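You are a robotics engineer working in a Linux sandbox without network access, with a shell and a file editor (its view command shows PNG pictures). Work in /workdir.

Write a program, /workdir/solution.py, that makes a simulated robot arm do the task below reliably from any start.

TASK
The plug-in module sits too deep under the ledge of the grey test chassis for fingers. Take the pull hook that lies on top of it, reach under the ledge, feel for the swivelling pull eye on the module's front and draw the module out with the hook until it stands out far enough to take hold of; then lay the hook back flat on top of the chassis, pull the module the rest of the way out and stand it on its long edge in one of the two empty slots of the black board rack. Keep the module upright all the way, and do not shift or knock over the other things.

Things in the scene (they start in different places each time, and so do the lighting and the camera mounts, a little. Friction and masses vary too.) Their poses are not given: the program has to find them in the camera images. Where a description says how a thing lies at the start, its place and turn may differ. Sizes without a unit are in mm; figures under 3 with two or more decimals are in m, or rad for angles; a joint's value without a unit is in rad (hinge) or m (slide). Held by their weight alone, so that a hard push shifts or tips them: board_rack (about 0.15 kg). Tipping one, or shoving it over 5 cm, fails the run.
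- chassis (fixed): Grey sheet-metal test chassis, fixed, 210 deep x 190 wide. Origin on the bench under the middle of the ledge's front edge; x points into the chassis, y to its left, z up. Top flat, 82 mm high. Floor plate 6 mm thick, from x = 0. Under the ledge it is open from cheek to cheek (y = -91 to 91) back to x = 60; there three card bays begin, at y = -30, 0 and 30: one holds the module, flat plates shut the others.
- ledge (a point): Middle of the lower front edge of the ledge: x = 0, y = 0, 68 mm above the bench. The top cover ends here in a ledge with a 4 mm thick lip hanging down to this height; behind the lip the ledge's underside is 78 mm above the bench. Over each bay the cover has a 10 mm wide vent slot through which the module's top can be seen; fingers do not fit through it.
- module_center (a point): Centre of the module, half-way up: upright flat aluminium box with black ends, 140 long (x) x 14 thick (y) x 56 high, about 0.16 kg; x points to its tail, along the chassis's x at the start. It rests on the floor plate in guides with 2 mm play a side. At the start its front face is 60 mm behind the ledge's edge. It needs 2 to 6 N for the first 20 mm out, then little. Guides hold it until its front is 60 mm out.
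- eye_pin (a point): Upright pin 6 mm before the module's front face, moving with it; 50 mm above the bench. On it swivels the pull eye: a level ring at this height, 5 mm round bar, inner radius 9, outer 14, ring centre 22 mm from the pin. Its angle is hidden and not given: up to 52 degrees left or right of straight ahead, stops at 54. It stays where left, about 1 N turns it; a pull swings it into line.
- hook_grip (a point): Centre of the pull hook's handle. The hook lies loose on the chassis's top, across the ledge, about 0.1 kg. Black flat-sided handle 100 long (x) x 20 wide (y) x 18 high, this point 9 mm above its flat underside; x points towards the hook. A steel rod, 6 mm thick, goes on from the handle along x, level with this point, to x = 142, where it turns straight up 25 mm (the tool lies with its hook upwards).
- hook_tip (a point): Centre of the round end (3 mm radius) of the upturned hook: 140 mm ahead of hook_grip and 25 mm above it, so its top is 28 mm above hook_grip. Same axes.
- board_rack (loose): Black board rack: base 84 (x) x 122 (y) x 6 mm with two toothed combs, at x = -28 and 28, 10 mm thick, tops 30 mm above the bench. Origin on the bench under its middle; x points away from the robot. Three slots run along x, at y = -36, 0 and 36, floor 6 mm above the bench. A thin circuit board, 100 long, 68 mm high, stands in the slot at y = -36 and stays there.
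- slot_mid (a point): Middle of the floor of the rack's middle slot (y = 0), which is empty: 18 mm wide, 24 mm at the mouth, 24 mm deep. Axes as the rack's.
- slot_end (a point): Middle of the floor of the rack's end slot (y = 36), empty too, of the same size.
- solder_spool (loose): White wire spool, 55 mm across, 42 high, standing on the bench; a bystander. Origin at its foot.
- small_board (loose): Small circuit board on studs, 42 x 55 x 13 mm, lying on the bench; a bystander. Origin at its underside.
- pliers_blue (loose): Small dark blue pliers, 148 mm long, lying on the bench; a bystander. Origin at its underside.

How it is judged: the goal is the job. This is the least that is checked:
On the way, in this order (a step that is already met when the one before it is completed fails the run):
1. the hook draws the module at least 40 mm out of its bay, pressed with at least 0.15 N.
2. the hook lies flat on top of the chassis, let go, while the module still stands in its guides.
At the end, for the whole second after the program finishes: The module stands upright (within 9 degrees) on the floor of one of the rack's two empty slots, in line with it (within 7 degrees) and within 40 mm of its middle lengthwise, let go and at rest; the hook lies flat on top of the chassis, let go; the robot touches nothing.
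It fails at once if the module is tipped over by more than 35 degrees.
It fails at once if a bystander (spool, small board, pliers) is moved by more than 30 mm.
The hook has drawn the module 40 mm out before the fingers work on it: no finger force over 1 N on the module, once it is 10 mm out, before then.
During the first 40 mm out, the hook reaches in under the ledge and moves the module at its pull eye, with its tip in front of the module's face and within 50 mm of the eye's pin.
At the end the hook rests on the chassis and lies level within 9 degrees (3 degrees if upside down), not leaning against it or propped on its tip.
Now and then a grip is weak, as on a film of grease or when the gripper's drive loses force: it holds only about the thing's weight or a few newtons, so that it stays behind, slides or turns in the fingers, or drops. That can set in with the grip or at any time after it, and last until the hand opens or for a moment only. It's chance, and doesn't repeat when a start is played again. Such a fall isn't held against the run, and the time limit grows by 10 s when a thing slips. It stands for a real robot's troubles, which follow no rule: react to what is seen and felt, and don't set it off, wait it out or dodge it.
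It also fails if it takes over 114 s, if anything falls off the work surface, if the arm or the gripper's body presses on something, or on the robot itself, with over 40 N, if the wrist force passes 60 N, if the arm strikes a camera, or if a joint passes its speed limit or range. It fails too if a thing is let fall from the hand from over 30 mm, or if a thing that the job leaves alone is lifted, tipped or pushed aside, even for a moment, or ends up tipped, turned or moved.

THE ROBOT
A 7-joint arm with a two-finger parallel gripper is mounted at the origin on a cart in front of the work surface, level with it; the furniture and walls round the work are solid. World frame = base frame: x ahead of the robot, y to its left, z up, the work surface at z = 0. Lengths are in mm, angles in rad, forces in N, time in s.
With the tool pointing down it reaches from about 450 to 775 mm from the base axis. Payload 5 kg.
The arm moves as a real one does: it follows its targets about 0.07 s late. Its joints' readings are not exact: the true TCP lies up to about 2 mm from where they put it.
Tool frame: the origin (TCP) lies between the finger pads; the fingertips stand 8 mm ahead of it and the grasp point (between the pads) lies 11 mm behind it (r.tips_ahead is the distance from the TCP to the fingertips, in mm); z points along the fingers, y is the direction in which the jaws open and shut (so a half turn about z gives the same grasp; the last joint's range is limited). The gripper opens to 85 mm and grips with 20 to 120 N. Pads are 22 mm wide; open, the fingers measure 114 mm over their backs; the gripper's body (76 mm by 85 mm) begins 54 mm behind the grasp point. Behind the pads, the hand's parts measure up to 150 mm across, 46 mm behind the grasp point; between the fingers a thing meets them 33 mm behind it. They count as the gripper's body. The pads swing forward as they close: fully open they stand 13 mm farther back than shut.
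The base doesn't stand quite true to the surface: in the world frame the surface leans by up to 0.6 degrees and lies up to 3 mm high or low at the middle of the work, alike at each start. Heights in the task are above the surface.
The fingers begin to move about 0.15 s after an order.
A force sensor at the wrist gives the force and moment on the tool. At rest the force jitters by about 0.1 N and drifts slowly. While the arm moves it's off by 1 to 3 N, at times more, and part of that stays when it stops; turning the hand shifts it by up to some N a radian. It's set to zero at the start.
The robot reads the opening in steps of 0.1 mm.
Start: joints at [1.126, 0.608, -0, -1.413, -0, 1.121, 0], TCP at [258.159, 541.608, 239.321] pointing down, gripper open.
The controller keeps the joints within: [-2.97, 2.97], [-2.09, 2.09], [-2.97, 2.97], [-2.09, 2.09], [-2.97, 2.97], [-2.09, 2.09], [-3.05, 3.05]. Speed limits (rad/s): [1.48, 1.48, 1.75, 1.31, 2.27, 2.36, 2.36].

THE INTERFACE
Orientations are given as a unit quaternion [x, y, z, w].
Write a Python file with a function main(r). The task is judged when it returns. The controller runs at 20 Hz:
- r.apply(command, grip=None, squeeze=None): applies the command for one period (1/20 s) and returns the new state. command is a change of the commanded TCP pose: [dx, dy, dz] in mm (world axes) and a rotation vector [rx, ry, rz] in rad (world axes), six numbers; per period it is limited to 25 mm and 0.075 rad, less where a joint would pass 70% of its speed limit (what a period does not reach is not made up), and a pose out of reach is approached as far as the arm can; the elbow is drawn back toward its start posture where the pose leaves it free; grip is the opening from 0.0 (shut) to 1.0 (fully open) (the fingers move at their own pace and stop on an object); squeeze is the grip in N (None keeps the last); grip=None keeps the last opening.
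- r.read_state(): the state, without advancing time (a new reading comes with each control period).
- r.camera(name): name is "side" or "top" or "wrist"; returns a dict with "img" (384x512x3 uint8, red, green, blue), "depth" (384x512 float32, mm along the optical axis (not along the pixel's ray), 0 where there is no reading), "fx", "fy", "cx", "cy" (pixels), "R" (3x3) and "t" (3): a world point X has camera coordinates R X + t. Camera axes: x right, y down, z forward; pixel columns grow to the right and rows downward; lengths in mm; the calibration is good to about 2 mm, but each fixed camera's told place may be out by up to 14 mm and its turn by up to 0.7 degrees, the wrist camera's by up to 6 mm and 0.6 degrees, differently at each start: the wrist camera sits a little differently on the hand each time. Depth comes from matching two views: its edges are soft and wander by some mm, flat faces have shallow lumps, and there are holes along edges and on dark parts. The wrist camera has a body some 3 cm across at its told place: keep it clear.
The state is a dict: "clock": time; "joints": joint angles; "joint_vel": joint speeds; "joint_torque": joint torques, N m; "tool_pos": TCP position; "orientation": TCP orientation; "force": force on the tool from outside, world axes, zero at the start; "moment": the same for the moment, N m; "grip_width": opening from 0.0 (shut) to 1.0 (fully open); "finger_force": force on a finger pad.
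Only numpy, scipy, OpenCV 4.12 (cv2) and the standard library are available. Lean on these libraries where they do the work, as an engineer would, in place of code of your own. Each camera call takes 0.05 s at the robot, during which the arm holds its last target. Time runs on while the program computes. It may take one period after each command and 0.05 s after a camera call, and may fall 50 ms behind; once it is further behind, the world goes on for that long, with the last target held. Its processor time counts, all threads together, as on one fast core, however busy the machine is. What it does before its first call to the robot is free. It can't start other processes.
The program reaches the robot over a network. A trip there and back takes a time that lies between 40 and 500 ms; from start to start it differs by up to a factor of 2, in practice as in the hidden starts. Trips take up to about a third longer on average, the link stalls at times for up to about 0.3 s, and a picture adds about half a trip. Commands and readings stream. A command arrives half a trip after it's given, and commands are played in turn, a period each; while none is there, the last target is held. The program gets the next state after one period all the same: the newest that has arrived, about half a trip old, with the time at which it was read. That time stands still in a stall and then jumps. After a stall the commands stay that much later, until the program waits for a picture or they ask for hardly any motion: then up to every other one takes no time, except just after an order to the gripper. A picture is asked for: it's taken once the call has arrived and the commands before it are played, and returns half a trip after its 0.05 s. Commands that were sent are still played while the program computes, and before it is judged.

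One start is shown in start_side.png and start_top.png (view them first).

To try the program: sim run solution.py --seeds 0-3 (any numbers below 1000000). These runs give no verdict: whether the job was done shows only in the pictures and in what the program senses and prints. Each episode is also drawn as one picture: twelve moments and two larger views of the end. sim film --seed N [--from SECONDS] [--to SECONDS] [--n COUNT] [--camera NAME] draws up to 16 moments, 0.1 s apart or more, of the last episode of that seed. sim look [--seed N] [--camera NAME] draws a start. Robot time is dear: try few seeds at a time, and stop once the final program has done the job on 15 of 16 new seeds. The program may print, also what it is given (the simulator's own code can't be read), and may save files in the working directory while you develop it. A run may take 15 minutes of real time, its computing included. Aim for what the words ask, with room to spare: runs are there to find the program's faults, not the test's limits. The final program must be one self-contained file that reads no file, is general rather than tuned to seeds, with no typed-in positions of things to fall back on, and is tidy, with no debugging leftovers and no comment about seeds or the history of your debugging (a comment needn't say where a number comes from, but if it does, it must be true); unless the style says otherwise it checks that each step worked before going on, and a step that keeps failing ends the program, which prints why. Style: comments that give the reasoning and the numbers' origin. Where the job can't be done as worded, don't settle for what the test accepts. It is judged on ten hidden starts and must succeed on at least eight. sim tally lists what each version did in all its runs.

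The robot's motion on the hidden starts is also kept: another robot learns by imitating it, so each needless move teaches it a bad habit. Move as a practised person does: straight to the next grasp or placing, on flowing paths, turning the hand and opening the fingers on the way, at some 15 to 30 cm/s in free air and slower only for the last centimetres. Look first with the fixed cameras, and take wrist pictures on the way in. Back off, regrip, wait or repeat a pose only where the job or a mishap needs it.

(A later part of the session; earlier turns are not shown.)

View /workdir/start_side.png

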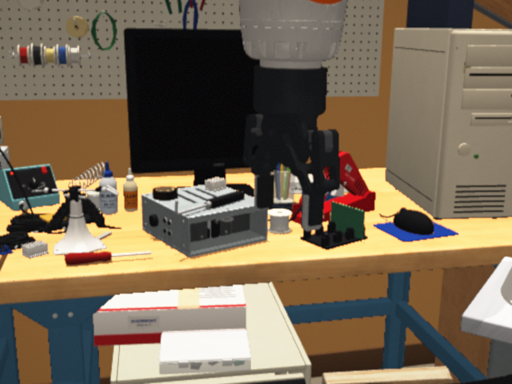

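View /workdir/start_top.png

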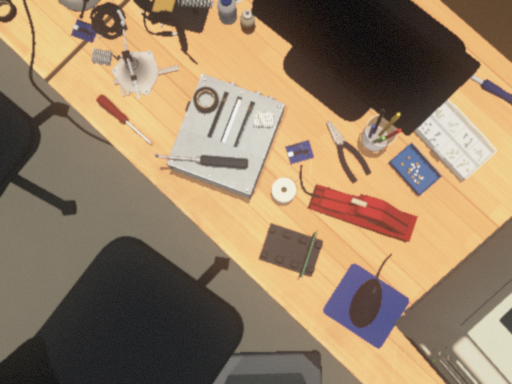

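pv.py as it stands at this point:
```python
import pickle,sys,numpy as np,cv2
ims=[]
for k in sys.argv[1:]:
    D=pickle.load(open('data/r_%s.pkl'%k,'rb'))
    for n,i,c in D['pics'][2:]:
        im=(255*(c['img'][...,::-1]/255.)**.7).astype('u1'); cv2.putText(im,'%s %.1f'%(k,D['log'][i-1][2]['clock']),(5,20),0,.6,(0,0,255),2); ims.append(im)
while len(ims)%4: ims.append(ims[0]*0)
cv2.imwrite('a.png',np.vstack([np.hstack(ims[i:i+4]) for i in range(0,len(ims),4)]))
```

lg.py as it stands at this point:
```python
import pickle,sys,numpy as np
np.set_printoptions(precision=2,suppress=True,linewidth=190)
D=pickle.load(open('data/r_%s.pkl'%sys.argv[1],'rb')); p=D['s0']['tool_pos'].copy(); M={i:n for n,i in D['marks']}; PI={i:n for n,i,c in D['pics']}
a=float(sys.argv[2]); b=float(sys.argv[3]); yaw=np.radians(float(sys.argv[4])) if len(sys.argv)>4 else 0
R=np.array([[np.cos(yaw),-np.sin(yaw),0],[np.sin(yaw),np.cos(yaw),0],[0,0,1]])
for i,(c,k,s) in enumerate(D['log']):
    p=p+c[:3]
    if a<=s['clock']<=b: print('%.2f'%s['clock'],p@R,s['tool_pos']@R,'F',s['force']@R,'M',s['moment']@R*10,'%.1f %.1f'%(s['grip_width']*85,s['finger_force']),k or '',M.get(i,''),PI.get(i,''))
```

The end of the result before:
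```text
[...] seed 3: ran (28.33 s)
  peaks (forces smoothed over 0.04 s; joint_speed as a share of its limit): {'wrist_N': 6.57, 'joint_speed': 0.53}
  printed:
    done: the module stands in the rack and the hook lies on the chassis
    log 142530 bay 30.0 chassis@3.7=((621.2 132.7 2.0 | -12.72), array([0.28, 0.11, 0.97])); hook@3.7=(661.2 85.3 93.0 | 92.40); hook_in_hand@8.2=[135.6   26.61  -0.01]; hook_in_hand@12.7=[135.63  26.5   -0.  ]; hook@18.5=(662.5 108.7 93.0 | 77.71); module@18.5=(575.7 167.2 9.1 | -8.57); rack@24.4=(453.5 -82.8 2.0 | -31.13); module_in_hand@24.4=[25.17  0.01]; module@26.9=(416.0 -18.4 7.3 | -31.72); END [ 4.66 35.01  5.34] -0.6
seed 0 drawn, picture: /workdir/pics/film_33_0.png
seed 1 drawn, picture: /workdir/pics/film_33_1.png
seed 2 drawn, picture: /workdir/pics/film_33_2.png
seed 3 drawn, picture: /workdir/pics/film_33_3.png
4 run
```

```bash
cd /workdir; python3 pv.py 140527 139440; python3 lg.py 140527 19.5 23 -23.03 | cut -c1-170 | tail -n +22; echo; python3 lg.py 139440 27 31 -5.8 | awk 'NR%3==0 || /[a-z]{2}/'| cut -c1-170; echo; python3 lg.py 143213 4.8 10.5 -21.6 | awk 'NR%2==0 || /[a-z]{2}/'| cut -c1-170
```

View /workdir/a.png

```text
20.57 [386.86 297.64  40.9 ] [386.7  297.55  40.98] F [ 0.83 -0.31 -3.16] M [-0.15  0.74 -0.06] 12.9 60.9   
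20.61 [387.59 297.64  40.69] [386.72 297.55  40.82] F [ 0.93 -0.11 -2.7 ] M [-0.01  0.76 -0.06] 12.9 60.9   
20.67 [389.69 297.64  40.06] [386.76 297.57  40.81] F [ 0.57  0.2  -0.98] M [ 0.51  0.03 -0.08] 14.2 0.2   
20.72 [393.23 297.64  39.  ] [386.83 297.61  40.86] F [ 0.92 -0.18 -0.11] M [-0.05 -0.31 -0.11] 21.2 0.0   
20.76 [398.19 297.63  37.52] [386.85 297.63  40.89] F [ 0.99 -0.12 -0.02] M [-0.05 -0.14 -0.14] 27.4 0.0   
20.82 [404.47 297.63  35.64] [387.02 297.63  40.84] F [ 0.3  -0.33 -0.09] M [-0.16 -0.   -0.1 ] 31.9 0.0   
20.87 [411.08 297.63  33.67] [388.02 297.67  40.54] F [ 0.   -0.3   0.08] M [-0.2   0.26 -0.01] 32.0 0.0   
20.92 [417.37 297.63  31.79] [390.28 297.7   39.87] F [-0.86 -0.84 -0.78] M [-0.13  0.5  -0.03] 32.0 0.0   
20.96 [422.32 297.62  30.31] [393.24 297.73  38.99] F [-0.96  0.1   0.3 ] M [1.4  2.02 0.16] 32.0 0.4   
21.01 [425.86 297.62  29.25] [398.07 297.71  37.48] F [-1.72 -0.08 -0.18] M [0.36 0.92 0.03] 32.0 0.1   
21.07 [427.96 297.62  28.62] [405.25 297.72  35.41] F [ 0.82 -0.76  0.32] M [-0.06 -0.04 -0.09] 32.0 0.0   
21.11 [428.69 297.62  28.4 ] [410.68 297.7   33.81] F [1.67 0.37 0.57] M [-0.15 -0.11 -0.05] 32.0 0.0   
21.17 [428.69 297.62  28.4 ] [417.77 297.63  31.69] F [ 1.89 -0.19  0.2 ] M [-0.18 -0.5  -0.03] 32.0 0.0 {'grip': 0.0, 'squeeze': 60.0}  
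21.21 [428.69 297.62  28.4 ] [421.91 297.61  30.52] F [ 2.14 -0.63  0.63] M [-0.02 -0.61 -0.15] 32.0 0.0   
21.27 [428.69 297.62  28.4 ] [425.97 297.56  29.23] F [ 1.76 -0.05 -0.09] M [-0.21 -0.63 -0.03] 32.0 0.0   
21.32 [428.69 297.62  28.4 ] [427.92 297.53  28.62] F [ 0.59  0.04 -0.59] M [ 0.01 -0.48  0.04] 32.0 0.0   
21.37 [428.69 297.62  28.4 ] [428.65 297.54  28.39] F [ 0.65 -0.2   0.06] M [-0.06 -0.31 -0.06] 32.0 0.0   
21.41 [428.69 297.62  28.4 ] [428.74 297.56  28.36] F [0.11 0.01 0.31] M [ 0.   -0.16 -0.02] 32.0 0.0   
21.47 [428.69 297.62  28.4 ] [428.71 297.59  28.37] F [ 0.18 -0.21 -0.03] M [-0.04 -0.05  0.02] 30.6 0.0   
21.52 [428.69 297.62  28.4 ] [428.69 297.61  28.39] F [ 0.23 -0.18  0.16] M [-0.03 -0.08 -0.04] 23.7 0.0   
21.56 [428.69 297.62  28.4 ] [428.69 297.61  28.4 ] F [ 0.22 -0.07  0.04] M [ 0.03 -0.06  0.09] 17.5 0.0   
21.62 [428.69 297.62  28.4 ] [428.69 297.62  28.4 ] F [ 0.22 -0.04 -0.07] M [0.05 0.06 0.05] 8.7 0.0   
21.67 [428.69 297.62  28.4 ] [428.69 297.62  28.4 ] F [ 0.28 -0.01 -0.04] M [-0.04 -0.1   0.02] 1.5 0.0 {'grip': 0.5176470588235295}  
21.72 [428.69 297.62  28.4 ] [428.69 297.61  28.4 ] F [ 0.4  -0.01  0.05] M [-0.02  0.    0.01] 0.0 0.0   
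21.76 [428.69 297.62  28.4 ] [428.69 297.62  28.4 ] F [0.15 0.   0.07] M [ 0.06 -0.09  0.03] 0.0 0.0   
21.81 [428.69 297.62  28.4 ] [428.69 297.62  28.4 ] F [ 0.22 -0.09 -0.06] M [ 0.04 -0.07 -0.  ] 0.0 0.0   
21.85 [428.69 297.62  28.4 ] [428.69 297.62  28.4 ] F [ 0.34 -0.04  0.11] M [-0.05 -0.01  0.01] 0.0 0.0   
21.92 [428.69 297.62  29.2 ] [428.69 297.62  28.4 ] F [ 0.2  -0.05  0.12] M [-0.04 -0.12 -0.11] 0.0 0.0 {'grip': 0.5176470588235295} search_module 
21.97 [428.69 297.62  31.58] [428.69 297.62  28.4 ] F [ 0.31 -0.04  0.15] M [ 0.02 -0.08 -0.03] 1.3 0.0   
22.00 [428.69 297.62  35.54] [428.69 297.61  28.4 ] F [ 0.16 -0.04  0.15] M [ 0.09 -0.02 -0.03] 5.9 0.0   
22.07 [428.69 297.62  41.09] [428.69 297.62  28.4 ] F [0.4  0.01 0.21] M [ 0.02 -0.09  0.06] 15.7 0.0   
22.12 [428.69 297.62  48.23] [428.65 297.59  28.62] F [ 0.48 -0.18 -0.38] M [-0.01 -0.12  0.06] 23.1 0.0   
22.17 [428.69 297.62  56.95] [428.6  297.56  29.7 ] F [ 0.11 -0.09 -1.22] M [-0.11 -0.08 -0.07] 30.7 0.0   
22.21 [428.69 297.62  66.47] [428.56 297.53  31.7 ] F [ 0.46 -0.17 -1.88] M [-0.08  0.08  0.03] 36.8 0.0   
22.27 [428.69 297.62  75.99] [428.54 297.51  36.35] F [ 0.32 -0.17 -0.63] M [-0.13  0.06 -0.06] 43.6 0.0   
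22.31 [428.7  297.62  85.51] [428.57 297.47  41.02] F [ 0.8   0.25 -1.27] M [-0.05 -0.26 -0.04] 44.0 0.0   
22.37 [429.16 297.62  95.02] [428.53 297.55  49.41] F [-0.37  1.09 -1.54] M [ 0.1  -0.08 -0.09] 44.0 0.0   
22.40 [430.38 297.62 104.46] [428.54 297.57  55.09] F [-0.24  0.08 -1.26] M [-0.07 -0.09 -0.03] 44.0 0.0   
22.46 [432.58 297.62 114.65] [428.63 297.59  65.95] F [-0.24  0.28 -0.39] M [-0.08 -0.21  0.07] 44.0 0.0   
22.51 [436.02 297.62 125.67] [428.68 297.62  75.51] F [ 0.18 -0.22  0.41] M [-0.   -0.23 -0.1 ] 44.0 0.0   
22.57 [439.38 297.62 135.41] [428.85 297.62  86.65] F [-0.18 -0.41  0.73] M [-0.13 -0.12 -0.07] 44.0 0.0   
22.62 [442.23 297.61 143.66] [429.45 297.63  96.15] F [-1.4  -1.34  0.45] M [-0.07  0.16 -0.02] 44.0 0.0   
22.66 [444.55 297.61 150.41] [430.48 297.65 104.16] F [-0.9  -0.59 -0.3 ] M [-0.18  0.26 -0.07] 44.0 0.0   
22.71 [446.36 297.61 155.66] [432.64 297.65 114.31] F [ 0.03  0.   -0.49] M [-0.07  0.32 -0.07] 44.0 0.0   
22.77 [447.65 297.61 159.4 ] [436.4  297.69 126.63] F [ 0.18 -0.84  1.41] M [-0.02 -0.07 -0.07] 44.0 0.0   
22.82 [448.42 297.61 161.64] [439.74 297.71 136.22] F [1.04 0.74 0.45] M [-0.11 -0.29 -0.02] 44.0 0.0   
22.86 [448.69 297.61 162.4 ] [442.16 297.7  143.09] F [1.67 0.83 0.42] M [-0.06 -0.34 -0.05] 44.0 0.0   

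27.09 [539.95  54.19 109.45] [539.86  54.24  70.74] F [-1.    0.58 -0.15] M [ 0.02  0.01 -0.01] 32.0 0.0   
27.62 [540.14  53.98 109.43] [539.96  54.2  109.47] F [-0.55  0.25 -0.14] M [0.02 0.04 0.03] 32.0 0.0   wrist
27.73 [541.67  52.25 109.24] [539.95  54.2  109.46] F [-0.59  0.35 -0.31] M [ 0.03  0.06 -0.02] 32.0 0.0   
27.88 [546.83  46.43 108.6 ] [539.95  54.2  109.45] F [-0.71  0.22 -0.39] M [ 0.01  0.1  -0.05] 32.0 0.0   
28.02 [554.1   38.24 107.71] [540.88  53.2  109.34] F [-0.53  0.78  0.42] M [ 0.17  0.21 -0.03] 32.0 0.0   
28.18 [561.39  30.02 106.81] [544.72  48.89 108.86] F [-1.35  1.19 -0.07] M [0.37 0.35 0.01] 32.0 0.0   
28.32 [568.68  21.8  105.91] [551.14  41.62 108.07] F [-0.08 -0.43 -0.03] M [ 0.09 -0.02  0.12] 32.0 0.0   
28.47 [575.97  13.58 105.01] [558.44  33.35 107.17] F [ 0.84 -0.01  0.53] M [ 0.05 -0.05  0.04] 32.0 0.0   
28.62 [583.27   5.36 104.11] [565.74  25.12 106.27] F [-1.13 -0.31 -0.05] M [ 0.02 -0.01  0.05] 32.0 0.0   
28.77 [590.56  -2.86 103.22] [573.03  16.91 105.37] F [0.25 0.64 1.63] M [0.02 0.08 0.05] 32.0 0.0   
28.93 [597.85 -11.09 102.32] [580.72   8.23 104.42] F [-1.    0.03  0.69] M [-0.07  0.06  0.15] 32.0 0.0   
29.07 [604.96 -19.11 101.44] [588.02   0.01 103.53] F [ 0.39 -0.24 -0.26] M [ 0.11 -0.    0.05] 32.0 0.0   
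29.23 [609.41 -24.12  99.8 ] [595.31  -8.22 102.63] F [-1.71  0.75 -1.12] M [0.02 0.09 0.06] 32.0 0.0   
29.38 [610.71 -25.59  88.44] [602.57 -16.41 101.73] F [-0.17  1.52  0.44] M [-0.09 -0.04 -0.  ] 32.0 0.0   
29.52 [610.71 -25.59  66.58] [608.22 -22.83 100.81] F [ 0.26 -0.11  0.06] M [-0.17 -0.26  0.08] 32.0 0.0   
29.68 [610.71 -25.59  44.42] [610.66 -25.39  93.74] F [1.1  0.44 0.97] M [ 0.   -0.19  0.09] 32.0 0.0   
29.82 [610.71 -25.59  31.6 ] [610.82 -25.62  74.41] F [0.12 0.24 0.25] M [ 0.05 -0.07  0.01] 32.0 0.0   
29.92 [610.71 -25.59  30.73] [610.75 -25.59  60.75] F [-0.15 -1.12  0.35] M [ 0.17 -0.07 -0.02] 32.0 0.0 {'grip': 0.0, 'squeeze': 60.0}  
29.98 [610.71 -25.59  30.73] [610.74 -25.59  52.1 ] F [ 0.21  0.82 -0.19] M [ 0.04  0.13 -0.05] 32.0 0.0   
30.11 [610.71 -25.59  30.73] [610.57 -25.58  35.85] F [-0.26  0.27 -1.45] M [0.13 0.   0.1 ] 32.0 0.0   
30.27 [610.71 -25.59  30.73] [610.59 -25.58  30.6 ] F [ 0.31  0.59 -0.3 ] M [ 0.06 -0.02  0.05] 32.0 0.0   
30.43 [610.71 -25.59  30.73] [610.71 -25.59  30.72] F [ 0.45  0.58 -0.21] M [0.01 0.   0.12] 17.5 0.0   
30.57 [610.71 -25.59  30.73] [610.72 -25.59  30.73] F [ 0.24  0.69 -0.08] M [ 0.11 -0.04  0.04] 0.1 0.0 {'grip': 0.5176470588235295}  
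30.72 [610.71 -25.59  30.73] [610.71 -25.59  30.73] F [ 0.39  0.9  -0.13] M [ 0.09 -0.    0.04] 0.0 0.0   
30.82 [610.71 -25.59  31.6 ] [610.72 -25.59  30.73] F [ 0.33  0.91 -0.3 ] M [0.02 0.06 0.08] 0.0 0.0 {'grip': 0.5176470588235295} search_module 
30.88 [610.71 -25.59  34.16] [610.71 -25.59  30.73] F [ 0.28  0.84 -0.1 ] M [ 0.03 -0.04  0.01] 0.0 0.0   

4.88 [569.87 296.8   95.47] [569.8  296.72 102.87] F [ 1.08 -0.37  0.01] M [ 0.02  0.14 -0.03] 44.0 0.0   
4.97 [569.87 296.8   95.47] [569.74 296.73  97.18] F [-0.32 -0.7  -1.6 ] M [ 0.1   0.08 -0.02] 44.0 0.0   
5.08 [569.87 296.8   95.47] [569.78 296.76  95.35] F [ 0.17  0.03 -0.46] M [-0.05 -0.02  0.06] 44.0 0.0   
5.17 [569.87 296.8   95.47] [569.86 296.8   95.44] F [ 0.08  0.08 -0.25] M [ 0.04  0.03 -0.04] 38.1 0.0   
5.27 [569.87 296.8   95.47] [569.87 296.8   95.47] F [ 0.22 -0.05 -0.2 ] M [0.03 0.07 0.02] 24.6 0.0   
5.38 [569.87 296.8   95.47] [570.03 296.89  95.71] F [-0.01  0.05  5.85] M [-0.1   0.54  0.  ] 18.2 61.4   
5.43 [569.87 296.8   96.32] [570.04 296.89  95.71] F [-0.   -0.01  5.8 ] M [0.09 0.57 0.04] 18.2 61.4  draw_module 
5.47 [569.86 296.81  98.88] [570.04 296.89  95.71] F [ 0.13 -0.07  5.77] M [0.01 0.48 0.05] 18.2 61.4   
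5.58 [568.74 297.07 108.65] [569.98 296.86  95.62] F [0.42 0.27 1.2 ] M [ 0.56 -0.95  0.03] 19.4 20.0   
5.68 [566.89 297.5  113.54] [569.85 296.79  95.64] F [ 0.38 -0.18 -0.88] M [ 0.   -0.31  0.  ] 19.7 4.3   
6.18 [566.54 297.58 114.03] [566.56 297.58 114.06] F [ 0.04  0.09 -0.18] M [0.02 0.08 0.09] 0.0 0.0   wrist
6.24 [566.54 297.58 114.03] [566.55 297.58 114.04] F [ 0.11  0.01 -0.23] M [0.04 0.04 0.04] 0.0 0.0 {'grip': 0.5176470588235295}  
6.28 [566.54 297.58 114.03] [566.55 297.58 114.03] F [ 0.13  0.06 -0.25] M [ 0.02 -0.    0.02] 0.0 0.0   
6.38 [566.54 297.58 114.03] [566.55 297.58 114.03] F [ 0.17  0.   -0.12] M [-0.03  0.04 -0.04] 0.0 0.0   
6.49 [566.54 297.59 114.81] [566.55 297.58 114.03] F [ 0.15 -0.03 -0.04] M [-0.01  0.1  -0.03] 0.0 0.0  search_hook 
6.58 [566.56 297.91 120.9 ] [566.55 297.58 114.03] F [ 0.24 -0.08 -0.3 ] M [ 0.06  0.15 -0.03] 1.3 0.0   
6.68 [566.67 300.19 132.9 ] [566.55 297.58 114.03] F [ 0.04 -0.02 -0.22] M [ 0.01  0.05 -0.03] 15.7 0.0   
6.78 [567.01 307.07 149.88] [566.46 297.55 115.25] F [ 0.54  0.01 -1.36] M [-0.06  0.07  0.06] 30.7 0.0   
6.89 [567.38 314.65 166.58] [566.42 298.13 122.42] F [ 0.53 -0.42 -0.22] M [-0.17  0.04 -0.04] 43.7 0.0   
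6.99 [567.63 319.71 177.71] [566.65 300.96 135.15] F [ 0.62 -1.73 -0.92] M [-0.41  0.1  -0.02] 44.0 0.0   
7.08 [567.76 322.23 183.26] [567.13 306.88 149.46] F [ 0.05 -0.68 -1.19] M [-0.21  0.05 -0.08] 44.0 0.0   
7.61 [567.78 322.22 183.21] [567.78 322.56 183.98] F [ 0.13  0.07 -0.01] M [-0.03 -0.01  0.03] 44.0 0.0  take_hook wrist
7.69 [567.87 319.63 177.16] [567.78 322.55 183.98] F [-0.14 -0.13 -0.06] M [-0.01  0.03 -0.03] 44.0 0.0   
7.81 [568.04 314.44 165.04] [567.78 322.55 183.97] F [ 0.02 -0.11 -0.21] M [ 0.04  0.04 -0.05] 44.0 0.0   
7.91 [568.29 306.75 147.08] [567.86 321.98 182.49] F [-0.18 -0.44  0.57] M [ 0.35  0.03 -0.06] 44.0 0.0   
8.00 [568.55 299.09 129.03] [567.97 319.72 177.15] F [0.18 0.5  2.23] M [ 0.41 -0.01 -0.02] 44.0 0.0   
8.11 [568.64 296.43 113.52] [568.2  314.09 163.96] F [1.43 0.83 2.88] M [ 0.26 -0.   -0.08] 44.0 0.0   
8.20 [568.64 296.43 102.9 ] [568.41 307.08 147.63] F [ 0.47 -0.42  0.71] M [0.09 0.03 0.06] 44.0 0.0   
8.31 [568.64 296.43  96.31] [568.56 298.96 128.06] F [-0.26 -0.38 -1.08] M [-0.5   0.08 -0.05] 44.0 0.0   
8.41 [568.64 296.43  95.47] [568.68 296.34 113.05] F [ 0.84 -0.44 -0.89] M [-0.34 -0.04  0.02] 44.0 0.0 {'grip': 0.0, 'squeeze': 60.0}  
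8.50 [568.64 296.43  95.47] [568.56 296.33 103.14] F [ 0.74 -0.93 -0.9 ] M [ 0.03  0.02 -0.1 ] 44.0 0.0   
8.60 [568.64 296.43  95.47] [568.48 296.35  96.58] F [ 0.45 -0.23 -1.9 ] M [ 0.07  0.1  -0.06] 44.0 0.0   
8.70 [568.64 296.43  95.47] [568.55 296.38  95.35] F [ 0.27 -0.39 -0.05] M [-0.01 -0.01  0.02] 44.0 0.0   
8.81 [568.64 296.43  95.47] [568.63 296.43  95.45] F [ 0.49 -0.56 -0.01] M [ 0.07 -0.09  0.  ] 35.7 0.0   
8.91 [568.64 296.43  95.47] [568.64 296.43  95.47] F [ 0.26 -0.32 -0.07] M [ 0.05  0.01 -0.08] 20.8 0.0   
9.00 [568.64 296.43  95.47] [568.8  296.49  95.71] F [ 0.3  -0.4   5.72] M [-0.44  0.62 -0.11] 18.2 61.4   
9.05 [568.64 296.43  96.32] [568.8  296.5   95.71] F [ 0.39 -0.47  5.5 ] M [-0.54  0.62  0.01] 18.2 61.4  draw_module 
9.09 [568.62 296.43  98.86] [568.8  296.49  95.71] F [ 0.29 -0.59  5.56] M [-0.52  0.68 -0.02] 18.2 61.4   
9.21 [567.53 296.69 108.6 ] [568.74 296.48  95.6 ] F [ 0.83 -0.14  2.43] M [ 0.33 -0.93 -0.1 ] 19.3 25.7   
9.30 [565.69 297.13 113.5 ] [568.67 296.44  95.69] F [ 0.32 -0.32 -2.05] M [ 0.01  0.13 -0.05] 19.4 20.1   
9.81 [565.34 297.21 113.99] [565.32 297.19 113.96] F [ 0.1   0.05 -1.18] M [ 0.03  0.01 -0.03] 19.4 20.0   wrist
9.86 [565.34 297.21 113.18] [565.31 297.19 113.95] F [ 0.19  0.03 -1.09] M [-0.05 -0.06  0.02] 19.4 20.0  put_hook_down 
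9.91 [565.34 297.21 111.34] [565.31 297.19 113.94] F [ 0.12 -0.1  -1.02] M [-0.01  0.1  -0.06] 19.4 20.0   
10.01 [565.34 297.21 107.53] [565.31 297.19 113.94] F [ 0.11  0.   -1.08] M [0.03 0.02 0.07] 19.4 20.0   
10.11 [565.34 297.21 103.72] [565.37 297.18 113.81] F [ 0.24 -0.14 -0.66] M [ 0.06  0.15 -0.02] 19.4 20.0   
10.21 [565.34 297.21  99.91] [565.38 297.23 111.43] F [ 0.1  -0.39 -0.93] M [ 0.11  0.12 -0.05] 19.4 20.0   
10.32 [565.34 297.21  97.25] [565.32 297.2  107.26] F [ 0.5  -0.25 -1.72] M [-0.01  0.23 -0.04] 19.4 20.0   
10.35 [565.34 297.21  97.25] [565.32 297.19 105.98] F [ 0.11 -0.21 -1.34] M [-0.07  0.08  0.02] 19.4 20.0 {'grip': 0.5176470588235295}  
10.41 [565.34 297.21  97.25] [565.31 297.19 103.76] F [-0.02 -0.41 -1.02] M [ 0.04  0.09 -0.  ] 19.4 20.0
```

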